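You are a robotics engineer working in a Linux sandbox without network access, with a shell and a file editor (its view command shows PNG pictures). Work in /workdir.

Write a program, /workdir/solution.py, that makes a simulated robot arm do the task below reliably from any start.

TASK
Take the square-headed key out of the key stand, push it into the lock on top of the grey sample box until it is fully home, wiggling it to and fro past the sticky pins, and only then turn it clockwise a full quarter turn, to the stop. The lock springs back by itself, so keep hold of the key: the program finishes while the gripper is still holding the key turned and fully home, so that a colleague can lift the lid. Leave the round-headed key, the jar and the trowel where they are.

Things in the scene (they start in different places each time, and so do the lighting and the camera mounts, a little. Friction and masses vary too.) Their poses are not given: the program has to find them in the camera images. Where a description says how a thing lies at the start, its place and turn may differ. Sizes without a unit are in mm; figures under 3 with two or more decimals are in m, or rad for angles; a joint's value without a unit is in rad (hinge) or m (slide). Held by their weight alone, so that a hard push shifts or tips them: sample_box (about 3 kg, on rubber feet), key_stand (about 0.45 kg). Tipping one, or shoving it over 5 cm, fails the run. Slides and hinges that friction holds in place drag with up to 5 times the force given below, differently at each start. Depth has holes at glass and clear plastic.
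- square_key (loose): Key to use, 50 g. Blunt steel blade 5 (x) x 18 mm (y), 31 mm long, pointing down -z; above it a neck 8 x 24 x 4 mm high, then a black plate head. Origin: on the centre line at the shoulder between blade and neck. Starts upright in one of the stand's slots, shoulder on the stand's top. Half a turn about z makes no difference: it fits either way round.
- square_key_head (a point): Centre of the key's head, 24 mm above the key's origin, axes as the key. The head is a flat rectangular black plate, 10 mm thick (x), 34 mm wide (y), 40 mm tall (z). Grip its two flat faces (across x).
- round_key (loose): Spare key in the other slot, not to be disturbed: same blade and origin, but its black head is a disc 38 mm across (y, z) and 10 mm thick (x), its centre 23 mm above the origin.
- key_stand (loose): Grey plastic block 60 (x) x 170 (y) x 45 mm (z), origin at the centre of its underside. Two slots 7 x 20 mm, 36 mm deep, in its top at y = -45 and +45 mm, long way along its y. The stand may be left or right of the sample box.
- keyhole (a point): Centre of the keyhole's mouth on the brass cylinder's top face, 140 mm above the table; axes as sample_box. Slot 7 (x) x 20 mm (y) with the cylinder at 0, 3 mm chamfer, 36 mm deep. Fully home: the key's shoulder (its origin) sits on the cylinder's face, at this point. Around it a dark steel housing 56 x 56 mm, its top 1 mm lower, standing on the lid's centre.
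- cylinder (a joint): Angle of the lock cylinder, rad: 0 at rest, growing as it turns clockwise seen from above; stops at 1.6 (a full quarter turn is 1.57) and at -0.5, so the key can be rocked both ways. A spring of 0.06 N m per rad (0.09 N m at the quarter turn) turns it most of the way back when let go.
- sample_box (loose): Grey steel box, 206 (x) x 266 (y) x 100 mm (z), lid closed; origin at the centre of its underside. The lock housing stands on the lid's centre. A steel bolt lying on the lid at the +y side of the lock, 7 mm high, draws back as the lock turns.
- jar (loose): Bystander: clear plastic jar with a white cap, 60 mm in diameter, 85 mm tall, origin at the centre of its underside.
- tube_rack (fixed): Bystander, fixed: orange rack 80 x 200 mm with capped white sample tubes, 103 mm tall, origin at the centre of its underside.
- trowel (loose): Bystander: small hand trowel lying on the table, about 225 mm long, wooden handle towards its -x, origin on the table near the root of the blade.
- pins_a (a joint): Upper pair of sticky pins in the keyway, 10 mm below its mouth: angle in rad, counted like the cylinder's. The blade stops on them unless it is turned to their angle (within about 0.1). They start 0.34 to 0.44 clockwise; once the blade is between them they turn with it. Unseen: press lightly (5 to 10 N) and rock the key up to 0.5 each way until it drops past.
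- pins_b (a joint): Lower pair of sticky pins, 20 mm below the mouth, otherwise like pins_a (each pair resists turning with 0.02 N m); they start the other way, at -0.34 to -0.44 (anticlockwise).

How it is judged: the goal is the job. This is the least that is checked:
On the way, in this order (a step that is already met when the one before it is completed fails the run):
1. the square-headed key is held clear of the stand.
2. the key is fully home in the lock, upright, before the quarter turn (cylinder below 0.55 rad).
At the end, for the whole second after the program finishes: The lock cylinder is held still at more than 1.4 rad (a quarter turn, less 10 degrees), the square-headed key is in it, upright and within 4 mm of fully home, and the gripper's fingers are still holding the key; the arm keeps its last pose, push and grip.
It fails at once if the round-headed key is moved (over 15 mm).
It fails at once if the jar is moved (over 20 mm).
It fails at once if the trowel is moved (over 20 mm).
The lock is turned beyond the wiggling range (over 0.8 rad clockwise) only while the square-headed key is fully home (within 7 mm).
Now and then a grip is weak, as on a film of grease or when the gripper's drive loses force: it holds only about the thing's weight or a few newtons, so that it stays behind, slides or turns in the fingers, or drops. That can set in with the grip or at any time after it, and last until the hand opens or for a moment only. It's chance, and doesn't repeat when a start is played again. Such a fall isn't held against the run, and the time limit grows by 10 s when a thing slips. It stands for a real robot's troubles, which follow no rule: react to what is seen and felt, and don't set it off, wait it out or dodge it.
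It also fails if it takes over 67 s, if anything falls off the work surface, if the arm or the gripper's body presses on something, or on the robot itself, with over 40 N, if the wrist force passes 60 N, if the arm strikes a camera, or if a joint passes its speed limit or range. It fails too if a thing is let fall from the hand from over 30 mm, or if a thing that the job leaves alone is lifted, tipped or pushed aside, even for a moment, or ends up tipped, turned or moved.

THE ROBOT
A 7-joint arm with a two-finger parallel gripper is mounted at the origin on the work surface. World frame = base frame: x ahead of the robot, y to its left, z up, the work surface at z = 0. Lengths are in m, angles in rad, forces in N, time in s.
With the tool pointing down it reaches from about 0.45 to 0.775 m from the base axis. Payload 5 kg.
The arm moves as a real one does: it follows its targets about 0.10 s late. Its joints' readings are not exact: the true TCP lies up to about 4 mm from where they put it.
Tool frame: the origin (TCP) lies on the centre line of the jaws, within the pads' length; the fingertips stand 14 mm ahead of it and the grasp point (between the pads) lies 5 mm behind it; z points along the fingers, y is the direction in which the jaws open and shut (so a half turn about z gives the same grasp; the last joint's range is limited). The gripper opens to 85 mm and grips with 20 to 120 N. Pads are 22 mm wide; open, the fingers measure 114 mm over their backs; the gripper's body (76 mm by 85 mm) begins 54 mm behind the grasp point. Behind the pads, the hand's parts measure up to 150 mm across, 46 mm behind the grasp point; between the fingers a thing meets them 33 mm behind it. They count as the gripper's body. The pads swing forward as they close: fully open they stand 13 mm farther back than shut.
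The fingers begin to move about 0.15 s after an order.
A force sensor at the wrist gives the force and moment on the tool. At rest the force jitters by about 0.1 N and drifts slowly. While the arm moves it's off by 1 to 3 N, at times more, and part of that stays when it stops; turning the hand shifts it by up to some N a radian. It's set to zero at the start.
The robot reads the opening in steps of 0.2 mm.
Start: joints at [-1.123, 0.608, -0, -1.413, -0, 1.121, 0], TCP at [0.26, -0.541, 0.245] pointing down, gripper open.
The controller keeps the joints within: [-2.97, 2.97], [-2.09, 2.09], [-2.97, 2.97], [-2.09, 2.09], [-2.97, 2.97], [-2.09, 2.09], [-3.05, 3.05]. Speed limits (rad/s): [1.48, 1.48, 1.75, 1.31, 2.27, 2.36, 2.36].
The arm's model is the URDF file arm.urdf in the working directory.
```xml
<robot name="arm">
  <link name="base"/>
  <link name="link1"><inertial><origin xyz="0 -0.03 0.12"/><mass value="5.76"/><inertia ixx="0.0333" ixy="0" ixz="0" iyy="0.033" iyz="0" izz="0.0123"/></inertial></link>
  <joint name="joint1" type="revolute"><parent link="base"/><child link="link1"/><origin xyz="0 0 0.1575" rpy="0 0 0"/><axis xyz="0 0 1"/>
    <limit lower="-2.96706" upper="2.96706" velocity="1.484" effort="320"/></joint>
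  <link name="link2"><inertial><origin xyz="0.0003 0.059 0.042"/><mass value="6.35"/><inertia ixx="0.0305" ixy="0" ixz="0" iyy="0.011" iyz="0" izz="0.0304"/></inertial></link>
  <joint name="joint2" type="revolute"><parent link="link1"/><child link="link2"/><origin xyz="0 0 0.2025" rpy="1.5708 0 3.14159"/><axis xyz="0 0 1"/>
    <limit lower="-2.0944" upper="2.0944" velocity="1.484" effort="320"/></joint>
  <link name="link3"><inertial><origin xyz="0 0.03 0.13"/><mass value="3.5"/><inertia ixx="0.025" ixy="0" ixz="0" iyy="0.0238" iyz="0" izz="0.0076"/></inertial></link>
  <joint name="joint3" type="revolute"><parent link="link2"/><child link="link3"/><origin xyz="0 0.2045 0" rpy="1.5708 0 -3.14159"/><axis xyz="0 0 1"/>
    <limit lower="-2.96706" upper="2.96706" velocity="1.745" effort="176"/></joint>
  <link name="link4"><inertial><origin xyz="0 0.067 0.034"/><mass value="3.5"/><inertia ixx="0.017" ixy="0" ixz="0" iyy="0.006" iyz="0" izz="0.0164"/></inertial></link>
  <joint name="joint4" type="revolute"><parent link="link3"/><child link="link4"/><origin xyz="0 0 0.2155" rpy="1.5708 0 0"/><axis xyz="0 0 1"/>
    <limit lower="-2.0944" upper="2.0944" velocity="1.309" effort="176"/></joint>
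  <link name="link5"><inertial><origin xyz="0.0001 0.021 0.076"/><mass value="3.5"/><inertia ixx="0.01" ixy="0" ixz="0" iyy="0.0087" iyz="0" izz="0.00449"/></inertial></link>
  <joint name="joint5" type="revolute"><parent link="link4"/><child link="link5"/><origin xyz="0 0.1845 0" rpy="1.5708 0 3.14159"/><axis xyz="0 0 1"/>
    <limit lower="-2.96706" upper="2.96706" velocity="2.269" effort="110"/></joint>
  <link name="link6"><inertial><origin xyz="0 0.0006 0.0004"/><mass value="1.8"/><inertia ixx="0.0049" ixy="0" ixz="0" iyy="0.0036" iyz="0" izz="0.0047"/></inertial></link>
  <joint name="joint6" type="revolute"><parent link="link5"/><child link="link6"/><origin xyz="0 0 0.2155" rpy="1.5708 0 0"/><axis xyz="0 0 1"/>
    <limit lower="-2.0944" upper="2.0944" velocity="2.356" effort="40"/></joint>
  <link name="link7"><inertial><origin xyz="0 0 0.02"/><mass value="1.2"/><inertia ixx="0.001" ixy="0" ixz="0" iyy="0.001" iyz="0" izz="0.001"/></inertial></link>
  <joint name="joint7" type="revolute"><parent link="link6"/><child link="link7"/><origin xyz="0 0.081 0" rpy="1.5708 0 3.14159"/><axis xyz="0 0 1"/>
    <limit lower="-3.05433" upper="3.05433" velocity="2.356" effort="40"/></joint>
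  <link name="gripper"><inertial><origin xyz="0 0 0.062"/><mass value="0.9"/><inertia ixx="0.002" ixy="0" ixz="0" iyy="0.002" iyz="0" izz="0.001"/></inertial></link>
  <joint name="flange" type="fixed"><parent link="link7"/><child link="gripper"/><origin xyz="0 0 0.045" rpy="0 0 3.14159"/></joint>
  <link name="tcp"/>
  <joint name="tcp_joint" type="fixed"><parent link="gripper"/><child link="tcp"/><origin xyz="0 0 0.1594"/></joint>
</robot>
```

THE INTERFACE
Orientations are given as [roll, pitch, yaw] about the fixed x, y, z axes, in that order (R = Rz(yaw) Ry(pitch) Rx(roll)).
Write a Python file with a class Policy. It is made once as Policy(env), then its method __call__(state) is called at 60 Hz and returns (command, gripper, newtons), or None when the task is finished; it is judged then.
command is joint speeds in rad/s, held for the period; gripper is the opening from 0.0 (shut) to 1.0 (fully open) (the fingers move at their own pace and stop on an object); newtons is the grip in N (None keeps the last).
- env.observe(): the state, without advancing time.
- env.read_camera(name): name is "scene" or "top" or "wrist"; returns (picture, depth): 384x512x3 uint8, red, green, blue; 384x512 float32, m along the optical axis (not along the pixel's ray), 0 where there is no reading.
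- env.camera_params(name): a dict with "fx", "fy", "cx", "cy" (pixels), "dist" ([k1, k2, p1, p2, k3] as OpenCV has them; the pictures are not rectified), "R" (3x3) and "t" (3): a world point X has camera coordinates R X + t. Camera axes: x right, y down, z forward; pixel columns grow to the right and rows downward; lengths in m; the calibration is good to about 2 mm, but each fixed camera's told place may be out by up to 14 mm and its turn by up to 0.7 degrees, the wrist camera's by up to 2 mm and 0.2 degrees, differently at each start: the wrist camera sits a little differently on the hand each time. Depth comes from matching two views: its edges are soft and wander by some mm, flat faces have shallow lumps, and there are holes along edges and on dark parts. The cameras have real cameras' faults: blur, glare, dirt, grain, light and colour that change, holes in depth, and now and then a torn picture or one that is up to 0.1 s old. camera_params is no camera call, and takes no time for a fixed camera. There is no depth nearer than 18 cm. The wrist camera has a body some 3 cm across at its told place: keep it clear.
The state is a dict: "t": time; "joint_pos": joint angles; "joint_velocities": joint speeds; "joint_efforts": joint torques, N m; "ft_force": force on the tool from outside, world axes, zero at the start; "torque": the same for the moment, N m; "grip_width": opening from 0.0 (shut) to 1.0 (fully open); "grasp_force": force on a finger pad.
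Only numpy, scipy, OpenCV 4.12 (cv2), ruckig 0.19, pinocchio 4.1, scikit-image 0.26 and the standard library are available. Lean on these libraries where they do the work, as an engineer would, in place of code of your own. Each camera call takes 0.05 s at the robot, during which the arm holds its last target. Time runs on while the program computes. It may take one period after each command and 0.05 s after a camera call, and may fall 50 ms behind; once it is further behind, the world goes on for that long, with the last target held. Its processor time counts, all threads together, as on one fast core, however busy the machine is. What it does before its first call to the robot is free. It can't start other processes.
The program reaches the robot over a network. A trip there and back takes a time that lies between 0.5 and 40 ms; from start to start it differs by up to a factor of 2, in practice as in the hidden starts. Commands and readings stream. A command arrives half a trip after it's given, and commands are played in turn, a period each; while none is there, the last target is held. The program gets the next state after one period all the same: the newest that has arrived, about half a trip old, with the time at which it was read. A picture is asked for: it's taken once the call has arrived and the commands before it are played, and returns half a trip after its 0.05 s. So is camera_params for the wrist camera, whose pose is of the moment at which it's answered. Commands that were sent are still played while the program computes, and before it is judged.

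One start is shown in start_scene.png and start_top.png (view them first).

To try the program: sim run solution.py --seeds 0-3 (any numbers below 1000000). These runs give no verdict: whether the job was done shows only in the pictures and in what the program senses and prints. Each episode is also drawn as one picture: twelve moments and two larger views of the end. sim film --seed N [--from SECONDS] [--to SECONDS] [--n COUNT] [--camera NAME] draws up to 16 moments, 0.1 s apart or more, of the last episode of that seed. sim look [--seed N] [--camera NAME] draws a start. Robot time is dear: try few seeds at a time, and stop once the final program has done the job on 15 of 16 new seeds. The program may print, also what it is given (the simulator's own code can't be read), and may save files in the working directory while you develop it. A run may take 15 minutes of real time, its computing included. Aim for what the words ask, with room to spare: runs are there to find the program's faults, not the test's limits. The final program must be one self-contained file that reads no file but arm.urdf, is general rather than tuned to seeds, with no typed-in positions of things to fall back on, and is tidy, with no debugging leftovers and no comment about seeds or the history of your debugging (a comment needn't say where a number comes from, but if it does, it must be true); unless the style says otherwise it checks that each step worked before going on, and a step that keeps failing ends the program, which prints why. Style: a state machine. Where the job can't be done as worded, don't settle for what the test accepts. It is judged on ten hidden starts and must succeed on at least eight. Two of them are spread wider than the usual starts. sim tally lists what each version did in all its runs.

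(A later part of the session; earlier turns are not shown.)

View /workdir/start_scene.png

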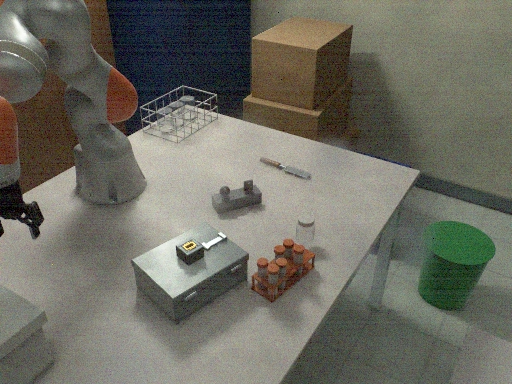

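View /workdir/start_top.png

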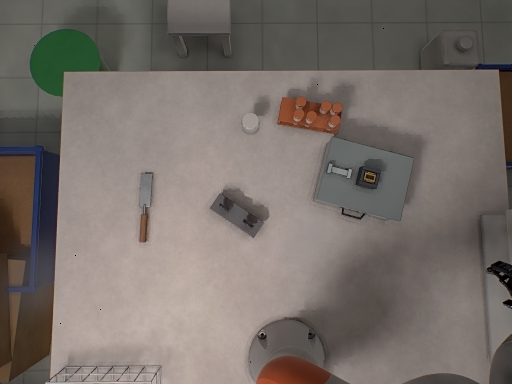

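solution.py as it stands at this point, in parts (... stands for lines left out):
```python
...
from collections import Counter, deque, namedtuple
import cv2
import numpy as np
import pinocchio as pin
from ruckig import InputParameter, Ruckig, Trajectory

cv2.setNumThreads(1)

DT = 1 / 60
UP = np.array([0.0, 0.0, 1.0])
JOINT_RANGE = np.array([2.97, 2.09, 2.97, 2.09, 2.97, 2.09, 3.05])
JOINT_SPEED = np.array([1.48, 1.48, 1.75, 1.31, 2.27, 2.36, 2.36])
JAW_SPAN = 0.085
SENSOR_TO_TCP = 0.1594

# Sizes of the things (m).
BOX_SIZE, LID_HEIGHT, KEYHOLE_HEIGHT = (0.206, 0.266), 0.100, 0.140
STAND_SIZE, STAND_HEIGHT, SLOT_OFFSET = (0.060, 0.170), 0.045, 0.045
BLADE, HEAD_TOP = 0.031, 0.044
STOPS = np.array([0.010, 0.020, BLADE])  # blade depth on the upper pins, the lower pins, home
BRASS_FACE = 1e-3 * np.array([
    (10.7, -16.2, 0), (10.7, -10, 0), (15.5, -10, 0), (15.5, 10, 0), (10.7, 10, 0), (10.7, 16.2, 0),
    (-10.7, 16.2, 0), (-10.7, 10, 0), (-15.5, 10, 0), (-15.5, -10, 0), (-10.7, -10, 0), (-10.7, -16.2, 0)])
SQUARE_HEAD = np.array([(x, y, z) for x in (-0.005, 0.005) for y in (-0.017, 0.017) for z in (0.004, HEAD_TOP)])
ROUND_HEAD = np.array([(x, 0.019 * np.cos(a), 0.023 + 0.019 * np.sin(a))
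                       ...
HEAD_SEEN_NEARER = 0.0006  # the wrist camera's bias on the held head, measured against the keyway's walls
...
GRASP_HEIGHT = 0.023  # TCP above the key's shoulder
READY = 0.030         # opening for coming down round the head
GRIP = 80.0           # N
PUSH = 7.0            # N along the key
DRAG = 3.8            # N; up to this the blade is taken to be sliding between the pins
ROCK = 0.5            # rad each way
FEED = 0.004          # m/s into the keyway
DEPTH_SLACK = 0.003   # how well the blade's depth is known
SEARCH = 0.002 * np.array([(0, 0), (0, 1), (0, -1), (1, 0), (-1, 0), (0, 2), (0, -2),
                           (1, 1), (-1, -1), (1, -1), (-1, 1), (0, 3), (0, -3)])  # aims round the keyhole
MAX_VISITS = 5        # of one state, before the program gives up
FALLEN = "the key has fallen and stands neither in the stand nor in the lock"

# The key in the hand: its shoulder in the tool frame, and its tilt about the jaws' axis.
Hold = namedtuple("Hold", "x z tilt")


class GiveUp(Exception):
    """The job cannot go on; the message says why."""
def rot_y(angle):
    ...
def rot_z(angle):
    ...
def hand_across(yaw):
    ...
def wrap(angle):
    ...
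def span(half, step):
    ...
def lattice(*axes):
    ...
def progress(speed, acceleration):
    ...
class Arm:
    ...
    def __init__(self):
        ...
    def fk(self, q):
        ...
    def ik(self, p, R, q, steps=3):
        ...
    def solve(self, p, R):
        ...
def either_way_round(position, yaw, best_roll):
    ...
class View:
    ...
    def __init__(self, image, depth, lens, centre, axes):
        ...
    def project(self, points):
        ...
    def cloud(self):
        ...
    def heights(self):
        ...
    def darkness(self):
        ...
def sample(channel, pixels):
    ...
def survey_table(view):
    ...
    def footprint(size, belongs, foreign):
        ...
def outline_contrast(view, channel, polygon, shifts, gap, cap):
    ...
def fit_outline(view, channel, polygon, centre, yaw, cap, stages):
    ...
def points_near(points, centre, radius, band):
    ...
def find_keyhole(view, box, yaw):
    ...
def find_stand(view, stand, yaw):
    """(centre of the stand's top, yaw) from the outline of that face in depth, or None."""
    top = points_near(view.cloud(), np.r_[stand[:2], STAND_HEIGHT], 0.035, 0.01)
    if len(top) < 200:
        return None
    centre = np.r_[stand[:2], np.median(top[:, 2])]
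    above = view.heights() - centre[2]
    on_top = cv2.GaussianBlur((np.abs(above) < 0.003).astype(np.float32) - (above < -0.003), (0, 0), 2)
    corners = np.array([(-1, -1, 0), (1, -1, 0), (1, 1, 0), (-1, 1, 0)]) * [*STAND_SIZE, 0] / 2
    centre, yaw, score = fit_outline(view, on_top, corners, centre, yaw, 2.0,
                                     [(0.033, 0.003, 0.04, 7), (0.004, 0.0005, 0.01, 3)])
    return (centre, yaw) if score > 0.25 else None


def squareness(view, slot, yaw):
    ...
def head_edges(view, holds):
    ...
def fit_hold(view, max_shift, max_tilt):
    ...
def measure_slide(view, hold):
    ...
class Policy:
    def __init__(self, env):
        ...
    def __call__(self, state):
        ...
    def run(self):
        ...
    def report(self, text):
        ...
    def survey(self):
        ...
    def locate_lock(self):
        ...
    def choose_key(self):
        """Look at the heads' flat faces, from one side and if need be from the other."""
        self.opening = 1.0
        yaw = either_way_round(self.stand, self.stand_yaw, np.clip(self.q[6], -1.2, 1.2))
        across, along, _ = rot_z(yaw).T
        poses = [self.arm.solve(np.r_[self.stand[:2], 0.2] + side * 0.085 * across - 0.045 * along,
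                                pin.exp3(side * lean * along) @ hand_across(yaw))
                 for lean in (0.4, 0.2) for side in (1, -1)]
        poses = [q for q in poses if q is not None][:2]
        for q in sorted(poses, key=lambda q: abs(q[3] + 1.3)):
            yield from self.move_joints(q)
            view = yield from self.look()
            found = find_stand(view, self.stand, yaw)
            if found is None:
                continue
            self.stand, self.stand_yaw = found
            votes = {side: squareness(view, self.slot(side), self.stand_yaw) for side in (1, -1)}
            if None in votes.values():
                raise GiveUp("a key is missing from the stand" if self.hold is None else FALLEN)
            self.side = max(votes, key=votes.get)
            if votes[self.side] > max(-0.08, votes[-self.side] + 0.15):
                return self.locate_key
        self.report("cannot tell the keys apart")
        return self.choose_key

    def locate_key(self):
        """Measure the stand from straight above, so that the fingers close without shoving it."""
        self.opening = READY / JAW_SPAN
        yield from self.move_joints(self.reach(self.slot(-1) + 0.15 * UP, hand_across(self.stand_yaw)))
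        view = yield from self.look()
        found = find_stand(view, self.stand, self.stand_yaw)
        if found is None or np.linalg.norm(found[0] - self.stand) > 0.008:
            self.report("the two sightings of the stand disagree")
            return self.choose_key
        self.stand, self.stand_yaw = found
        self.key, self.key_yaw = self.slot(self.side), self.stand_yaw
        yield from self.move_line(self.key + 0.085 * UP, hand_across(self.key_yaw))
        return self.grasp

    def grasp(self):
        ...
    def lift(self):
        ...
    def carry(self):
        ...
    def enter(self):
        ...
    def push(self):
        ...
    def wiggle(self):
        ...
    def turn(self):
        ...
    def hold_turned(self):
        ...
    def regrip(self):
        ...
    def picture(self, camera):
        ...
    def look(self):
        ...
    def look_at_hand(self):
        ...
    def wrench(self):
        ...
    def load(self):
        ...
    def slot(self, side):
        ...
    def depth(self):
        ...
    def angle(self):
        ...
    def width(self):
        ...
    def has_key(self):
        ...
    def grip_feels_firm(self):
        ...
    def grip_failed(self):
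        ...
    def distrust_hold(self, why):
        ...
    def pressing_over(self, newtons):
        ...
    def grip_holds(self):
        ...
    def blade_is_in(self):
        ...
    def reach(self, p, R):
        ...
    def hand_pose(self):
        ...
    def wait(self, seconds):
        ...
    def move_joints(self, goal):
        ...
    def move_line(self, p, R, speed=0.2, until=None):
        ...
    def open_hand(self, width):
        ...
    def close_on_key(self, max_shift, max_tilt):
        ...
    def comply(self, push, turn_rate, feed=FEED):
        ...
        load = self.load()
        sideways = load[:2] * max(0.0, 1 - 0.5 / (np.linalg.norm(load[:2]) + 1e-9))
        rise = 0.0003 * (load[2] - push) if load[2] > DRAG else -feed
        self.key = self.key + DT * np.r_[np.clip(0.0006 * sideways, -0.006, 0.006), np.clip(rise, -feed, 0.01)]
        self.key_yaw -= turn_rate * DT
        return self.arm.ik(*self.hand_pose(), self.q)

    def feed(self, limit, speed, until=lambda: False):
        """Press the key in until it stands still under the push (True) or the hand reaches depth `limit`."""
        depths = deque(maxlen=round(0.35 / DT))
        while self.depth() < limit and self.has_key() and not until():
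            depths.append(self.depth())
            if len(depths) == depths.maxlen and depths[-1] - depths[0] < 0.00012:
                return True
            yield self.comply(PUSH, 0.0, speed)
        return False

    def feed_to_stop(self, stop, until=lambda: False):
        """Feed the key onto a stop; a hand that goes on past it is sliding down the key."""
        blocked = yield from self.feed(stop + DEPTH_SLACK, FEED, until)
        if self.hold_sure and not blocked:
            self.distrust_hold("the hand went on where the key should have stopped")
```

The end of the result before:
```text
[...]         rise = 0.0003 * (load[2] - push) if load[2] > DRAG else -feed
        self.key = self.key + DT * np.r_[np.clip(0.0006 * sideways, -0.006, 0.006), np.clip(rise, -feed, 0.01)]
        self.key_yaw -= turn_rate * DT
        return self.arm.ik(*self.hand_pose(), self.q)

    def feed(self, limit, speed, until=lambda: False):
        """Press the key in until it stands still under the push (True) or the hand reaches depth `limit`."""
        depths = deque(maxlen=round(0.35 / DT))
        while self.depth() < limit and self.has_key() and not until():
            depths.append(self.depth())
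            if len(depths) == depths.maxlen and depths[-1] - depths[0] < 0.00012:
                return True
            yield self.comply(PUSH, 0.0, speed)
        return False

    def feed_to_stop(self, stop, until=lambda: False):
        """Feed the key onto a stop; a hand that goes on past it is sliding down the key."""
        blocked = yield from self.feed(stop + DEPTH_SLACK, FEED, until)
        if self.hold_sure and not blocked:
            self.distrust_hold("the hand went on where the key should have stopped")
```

```bash
cd /workdir; cat > dev/ed9.py <<'E'
exec(open('dev/ed.py').read())
rep('''        yield from self.move_joints(self.reach(self.slot(-1) + 0.15 * UP, hand_across(self.stand_yaw)))
''','''        spot = self.slot(-1) + 0.15 * UP
        radius = np.hypot(*spot[:2])
        spot[:2] *= np.clip(radius, *VIEWING_REACH) / radius
        yield from self.move_joints(self.reach(spot, hand_across(self.stand_yaw)))
''')
rep("JAW_SPAN = 0.085\n","VIEWING_REACH = (0.42, 0.785)  # from the base axis, with the tool pointing down about 0.2 m up\nJAW_SPAN = 0.085\n")
rep("if score > 0.25 else None","if score > 0.2 else None")
rep('''                raise GiveUp("a key is missing from the stand" if self.hold is None else FALLEN)
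''','''                if self.visits["carry"]:
                    raise GiveUp("the key has fallen, and stands neither in the stand nor in the lock")
                self.report("a slot of the stand looks empty")
                continue
''')
rep('FALLEN = "the key has fallen and stands neither in the stand nor in the lock"\n','')
rep("def feed(self, limit, speed, until=lambda: False):","def feed(self, limit, speed, until=None):")
rep("self.has_key() and not until():","self.has_key() and not (until and until()):")
rep("def feed_to_stop(self, stop, until=lambda: False):","def feed_to_stop(self, stop, until=None):")
save()
E
python dev/ed9.py; python -c "
from solution import *
a=Arm();print([a.solve(np.array([r,0,.195]),hand_across(0)) is not None for r in VIEWING_REACH])"
sim run solution.py --seeds 1000-1007 > dev/f1.txt; cat > dev/sum.sh <<'E'
grep -v -E ' s  (survey|locate_lock|choose_key|locate_key|grasp|lift|carry|enter|push|wiggle|turn|hold_turned)$' $1 | grep -v printed: | sed 's/(forces smoothed.*limit)//'
E
sh dev/sum.sh dev/f1.txt; sim tally | tail -1
```

```text
[True, True]
seed 1000: ran (35.18 s, 0.52 s of it while the program computed)
  peaks : {'wrist_N': 10.96, 'joint_speed': 0.7}
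     33.9 s  done: the key is held home and turned to the stop
seed 1001: ran (35.44 s, 0.52 s of it while the program computed)
  peaks : {'wrist_N': 9.39, 'joint_speed': 0.7}
     34.1 s  done: the key is held home and turned to the stop
seed 1002: ran (33.93 s, 0.5 s of it while the program computed)
  peaks : {'wrist_N': 9.86, 'joint_speed': 0.7}
     32.6 s  done: the key is held home and turned to the stop
seed 1003: ran (36.02 s, 0.53 s of it while the program computed)
  peaks : {'wrist_N': 10.68, 'joint_speed': 0.7}
     34.7 s  done: the key is held home and turned to the stop
seed 1004: ran (36.19 s, 0.48 s of it while the program computed)
  peaks : {'wrist_N': 10.74, 'joint_speed': 0.7}
     34.9 s  done: the key is held home and turned to the stop
seed 1005: ran (35.66 s, 0.49 s of it while the program computed)
  peaks : {'wrist_N': 9.61, 'joint_speed': 0.7}
     34.4 s  done: the key is held home and turned to the stop
seed 1006: ran (36.56 s, 0.5 s of it while the program computed)
  peaks : {'wrist_N': 10.4, 'joint_speed': 0.7}
     11.1 s  the grip has weakened
     35.3 s  done: the key is held home and turned to the stop
seed 1007: ran (35.26 s, 0.49 s of it while the program computed)
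  peaks : {'wrist_N': 9.02, 'joint_speed': 0.7}
     34.0 s  done: the key is held home and turned to the stop
seed 1000 drawn, picture: /workdir/pics/film_51_1000.png
seed 1001 drawn, picture: /workdir/pics/film_51_1001.png
seed 1002 drawn, picture: /workdir/pics/film_51_1002.png
seed 1003 drawn, picture: /workdir/pics/film_51_1003.png
seed 1004 drawn, picture: /workdir/pics/film_51_1004.png
seed 1005 drawn, picture: /workdir/pics/film_51_1005.png
seed 1006 drawn, picture: /workdir/pics/film_51_1006.png
seed 1007 drawn, picture: /workdir/pics/film_51_1007.png
8 run
version 11, solution.py as it stands: 8 runs, on seeds 1000-1007; peak wrist force 11 N, highest fall 0 mm, largest shift of a thing to be left alone 0 mm
```

```bash
cd /workdir; sim run solution.py --seeds 1008-1015 > dev/f2.txt; sh dev/sum.sh dev/f2.txt; sim tally | tail -1
python - <<'E'
import cv2,glob,numpy as np
for b,rg in (('a',range(1000,1008)),('b',range(1008,1016))):
    ims=[]
    for s in rg:
        im=cv2.imread(glob.glob(f'/workdir/pics/film_*_{s}.png')[-1])[675:]
        t=np.hstack([im[120:,:450],cv2.resize(im[80:,640:1160],(464,330))]);cv2.putText(t,str(s),(5,20),0,.7,(0,0,255),2);ims.append(t)
    cv2.imwrite(f'/workdir/dev/{b}.png',np.vstack([np.hstack(ims[i:i+2]) for i in range(0,8,2)]))
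E
```

View /workdir/dev/a.png

View /workdir/dev/b.png

```text
seed 1008: ran (35.64 s, 0.53 s of it while the program computed)
  peaks : {'wrist_N': 9.68, 'joint_speed': 0.7}
     34.3 s  done: the key is held home and turned to the stop
seed 1009: ran (41.02 s, 0.53 s of it while the program computed)
  peaks : {'wrist_N': 10.46, 'joint_speed': 0.7}
     15.4 s  the grip has weakened
     21.9 s  regrip
     39.7 s  done: the key is held home and turned to the stop
seed 1010: ran (34.34 s, 0.53 s of it while the program computed)
  peaks : {'wrist_N': 9.44, 'joint_speed': 0.7}
     33.0 s  done: the key is held home and turned to the stop
seed 1011: ran (34.89 s, 0.54 s of it while the program computed)
  peaks : {'wrist_N': 10.27, 'joint_speed': 0.7}
     33.6 s  done: the key is held home and turned to the stop
seed 1012: ran (41.84 s, 0.52 s of it while the program computed)
  peaks : {'wrist_N': 10.55, 'joint_speed': 0.7}
     30.2 s  the key has moved in the fingers
     30.2 s  regrip
     40.5 s  done: the key is held home and turned to the stop
seed 1013: ran (36.03 s, 0.49 s of it while the program computed)
  peaks : {'wrist_N': 10.21, 'joint_speed': 0.7}
     34.7 s  done: the key is held home and turned to the stop
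seed 1014: ran (35.04 s, 0.46 s of it while the program computed)
  peaks : {'wrist_N': 9.65, 'joint_speed': 0.7}
     33.7 s  done: the key is held home and turned to the stop
seed 1015: ran (37.22 s, 0.47 s of it while the program computed)
  peaks : {'wrist_N': 8.18, 'joint_speed': 0.7}
     11.8 s  the grip has weakened
     35.9 s  done: the key is held home and turned to the stop
seed 1008 drawn, picture: /workdir/pics/film_59_1008.png
seed 1009 drawn, picture: /workdir/pics/film_59_1009.png
seed 1010 drawn, picture: /workdir/pics/film_59_1010.png
seed 1011 drawn, picture: /workdir/pics/film_59_1011.png
seed 1012 drawn, picture: /workdir/pics/film_59_1012.png
seed 1013 drawn, picture: /workdir/pics/film_59_1013.png
seed 1014 drawn, picture: /workdir/pics/film_59_1014.png
seed 1015 drawn, picture: /workdir/pics/film_59_1015.png
8 run
version 11, solution.py as it stands: 16 runs, on seeds 1000-1015; peak wrist force 11 N, highest fall 0 mm, largest shift of a thing to be left alone 0 mm
```

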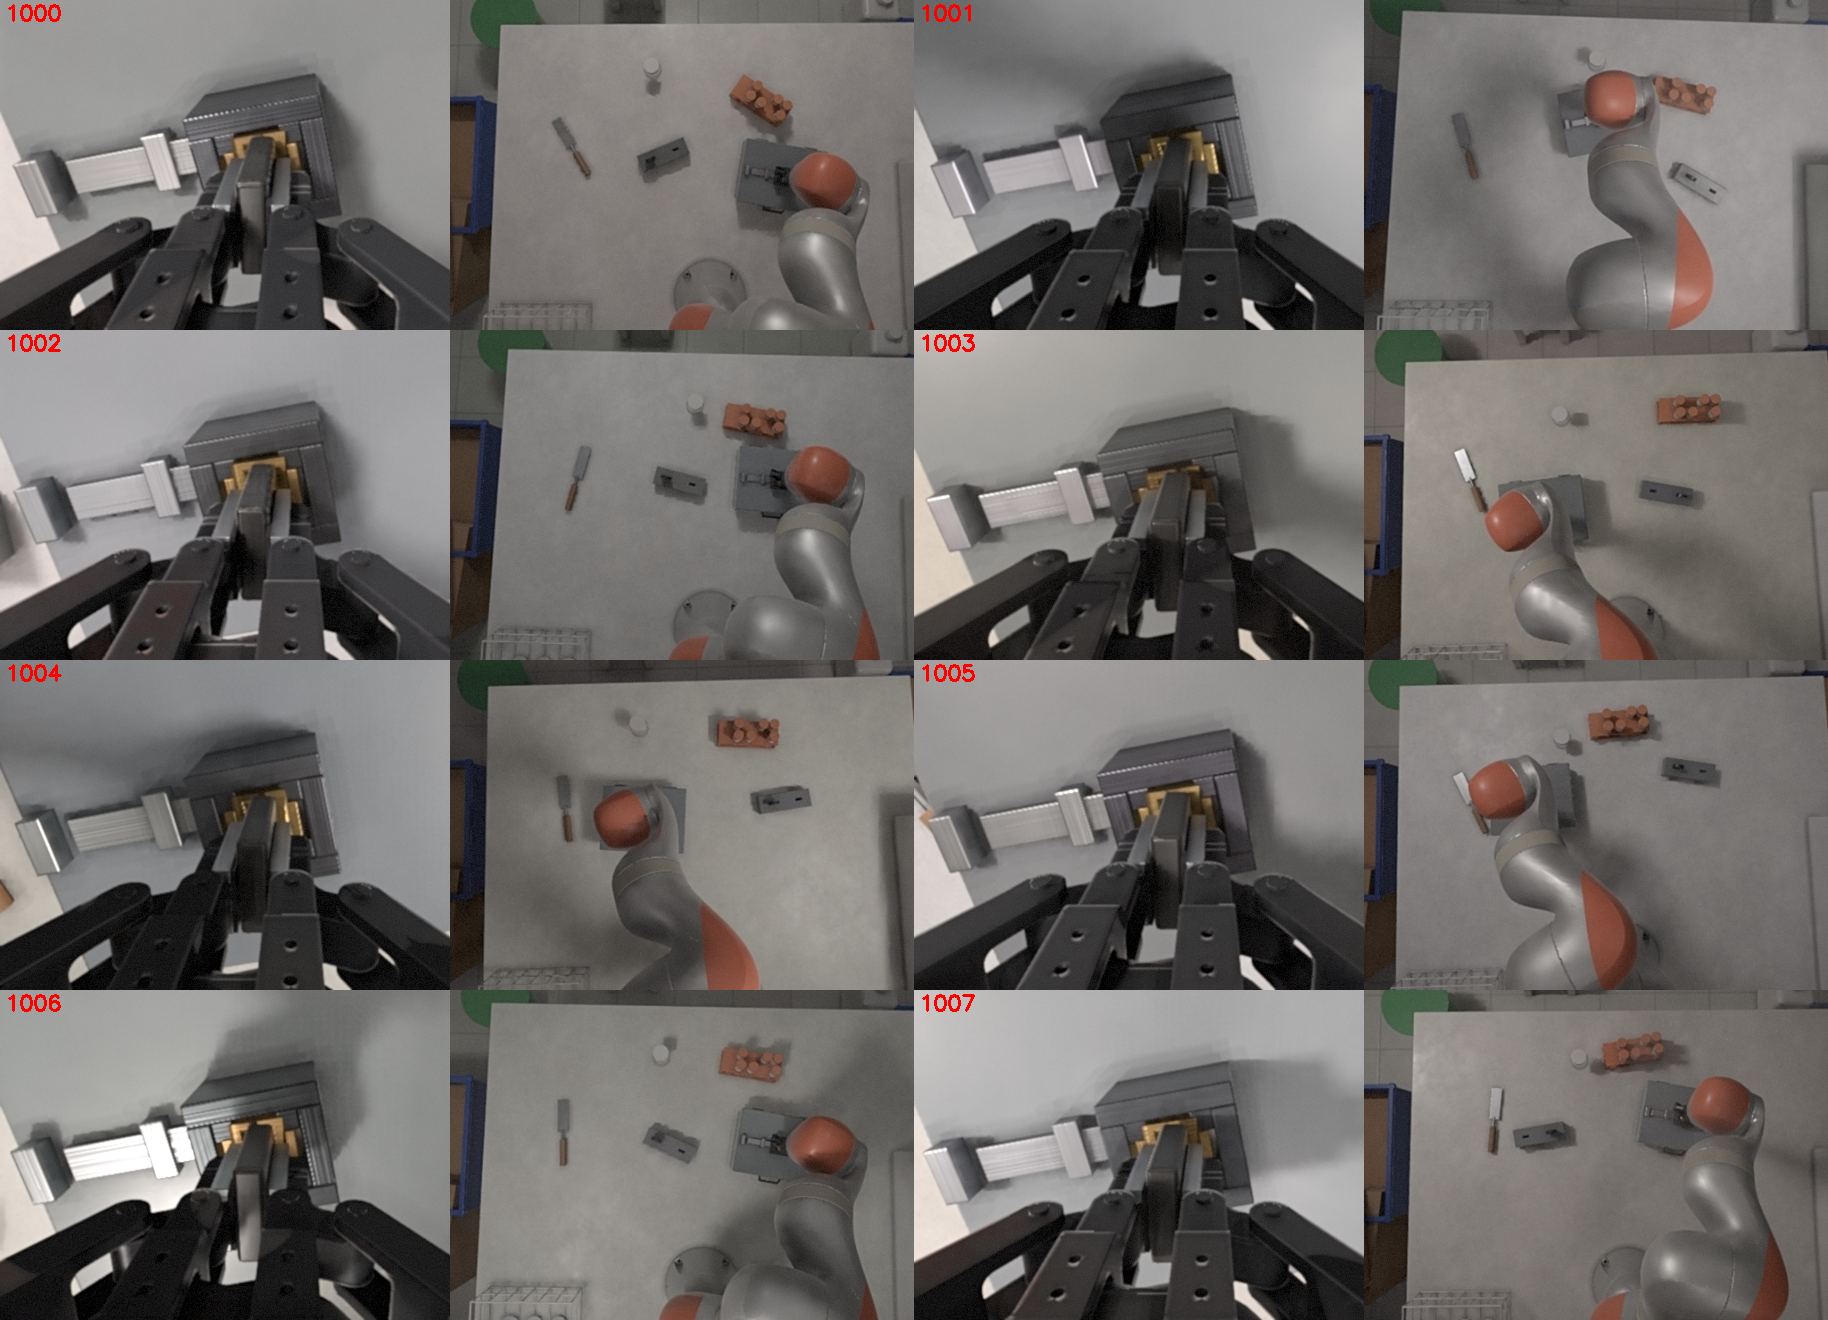

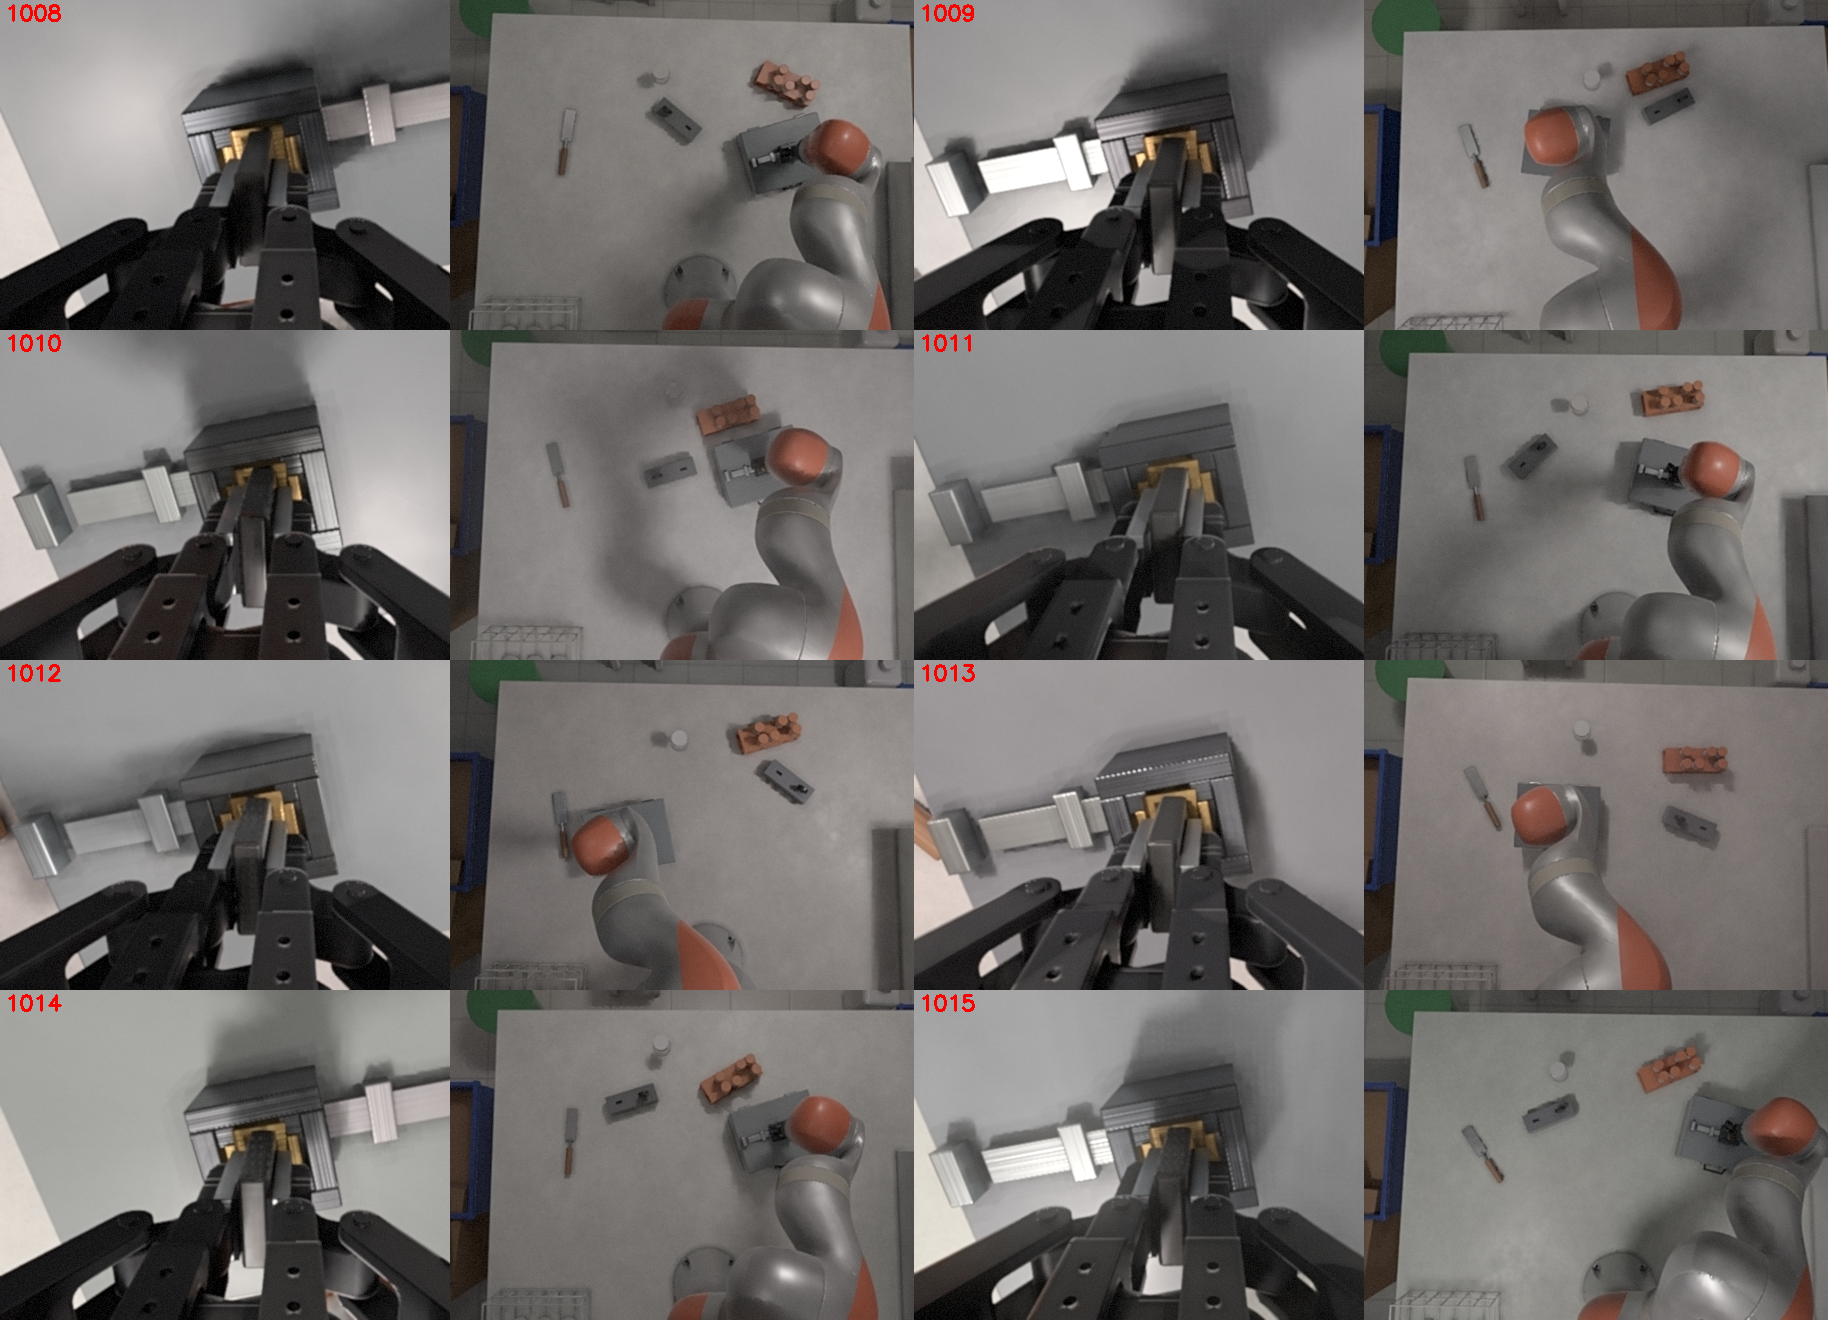

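```bash
cd /workdir; sed -n '/seed 1009: /,/done/p' dev/f2.txt | tail -19; sed -n 1,56p solution.py; grep -n -i -E 'seed|debug|pickle|open\(' solution.py; sim tally
```

```text
  printed:
      0.0 s  survey
      0.1 s  locate_lock
      5.5 s  choose_key
      7.4 s  locate_key
     10.2 s  grasp
     12.1 s  lift
     13.1 s  carry
     15.4 s  the grip has weakened
     15.8 s  enter
     21.9 s  regrip
     26.7 s  push
     27.3 s  wiggle
     29.2 s  push
     30.7 s  wiggle
     33.2 s  push
     35.0 s  turn
     39.1 s  hold_turned
     39.7 s  done: the key is held home and turned to the stop
"""Take the square-headed key from its stand, wiggle it home in the lock and hold it turned.

Policy is a state machine. Each state is a generator that yields one joint target per
control period, checks its own result and returns the state that comes next.
"""
from collections import Counter, deque, namedtuple

import cv2
import numpy as np
import pinocchio as pin
from ruckig import InputParameter, Ruckig, Trajectory

cv2.setNumThreads(1)

DT = 1 / 60
UP = np.array([0.0, 0.0, 1.0])
JOINT_RANGE = np.array([2.97, 2.09, 2.97, 2.09, 2.97, 2.09, 3.05])
JOINT_SPEED = np.array([1.48, 1.48, 1.75, 1.31, 2.27, 2.36, 2.36])
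VIEWING_REACH = (0.42, 0.785)  # from the base axis, with the tool pointing down about 0.2 m up
JAW_SPAN = 0.085
SENSOR_TO_TCP = 0.1594

# Sizes of the things (m).
BOX_SIZE, LID_HEIGHT, KEYHOLE_HEIGHT = (0.206, 0.266), 0.100, 0.140
STAND_SIZE, STAND_HEIGHT, SLOT_OFFSET = (0.060, 0.170), 0.045, 0.045
BLADE, HEAD_TOP = 0.031, 0.044
STOPS = np.array([0.010, 0.020, BLADE])  # blade depth on the upper pins, the lower pins, home
BRASS_FACE = 1e-3 * np.array([
    (10.7, -16.2, 0), (10.7, -10, 0), (15.5, -10, 0), (15.5, 10, 0), (10.7, 10, 0), (10.7, 16.2, 0),
    (-10.7, 16.2, 0), (-10.7, 10, 0), (-15.5, 10, 0), (-15.5, -10, 0), (-10.7, -10, 0), (-10.7, -16.2, 0)])
SQUARE_HEAD = np.array([(x, y, z) for x in (-0.005, 0.005) for y in (-0.017, 0.017) for z in (0.004, HEAD_TOP)])
ROUND_HEAD = np.array([(x, 0.019 * np.cos(a), 0.023 + 0.019 * np.sin(a))
                       for x in (-0.005, 0.005) for a in np.arange(24) * np.pi / 12])
HEAD_SEEN_NEARER = 0.0006  # the wrist camera's bias on the held head, measured against the keyway's walls

# How the job is done.
GRASP_HEIGHT = 0.023  # TCP above the key's shoulder
READY = 0.030         # opening for coming down round the head
GRIP = 80.0           # N
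PUSH = 7.0            # N along the key
DRAG = 3.8            # N; up to this the blade is taken to be sliding between the pins
ROCK = 0.5            # rad each way
FEED = 0.004          # m/s into the keyway
DEPTH_SLACK = 0.003   # how well the blade's depth is known
SEARCH = 0.002 * np.array([(0, 0), (0, 1), (0, -1), (1, 0), (-1, 0), (0, 2), (0, -2),
                           (1, 1), (-1, -1), (1, -1), (-1, 1), (0, 3), (0, -3)])  # aims round the keyhole
MAX_VISITS = 5        # of one state, before the program gives up

# The key in the hand: its shoulder in the tool frame, and its tilt about the jaws' axis.
Hold = namedtuple("Hold", "x z tilt")


class GiveUp(Exception):
    """The job cannot go on; the message says why."""


version 1, dev/probe0.py: 2 runs, on seeds 0-1; peak wrist force 0 N, highest fall 0 mm, largest shift of a thing to be left alone 0 mm
version 2, dev/probe1.py: 3 runs, on seeds 0-1,6; peak wrist force 4 N, highest fall 0 mm, largest shift of a thing to be left alone 0 mm
version 3, dev/probe2.py: 2 runs, on seeds 2-3; peak wrist force 9 N, highest fall 0 mm, largest shift of a thing to be left alone 2 mm
version 4, dev/dbg.py: 4 runs, on seeds 3-6; peak wrist force 11 N, highest fall 0 mm, largest shift of a thing to be left alone 4 mm
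version 5, dev/dbg.py: 8 runs, on seeds 10-17; peak wrist force 12 N, highest fall 0 mm, largest shift of a thing to be left alone 4 mm
version 6, dev/dbg.py: 6 runs, on seeds 10-15; peak wrist force 39 N, highest fall 6 mm, largest shift of a thing to be left alone 0 mm
version 7, dev/dbg.py: 4 runs, on seeds 5,11-12,15; peak wrist force 8 N, highest fall 0 mm, largest shift of a thing to be left alone 0 mm
version 8, dev/dbg.py: 6 runs, on seeds 10-15; peak wrist force 12 N, highest fall 129 mm, largest shift of a thing to be left alone 0 mm
version 9, dev/dbg.py: 4 runs, on seeds 6,17,20-21; peak wrist force 10 N, highest fall 0 mm, largest shift of a thing to be left alone 7 mm
version 10, dev/dbg.py: 4 runs, on seeds 4,6,16-17; peak wrist force 4 N, highest fall 0 mm, largest shift of a thing to be left alone 0 mm
version 11, solution.py as it stands: 16 runs, on seeds 1000-1015; peak wrist force 11 N, highest fall 0 mm, largest shift of a thing to be left alone 0 mm
```

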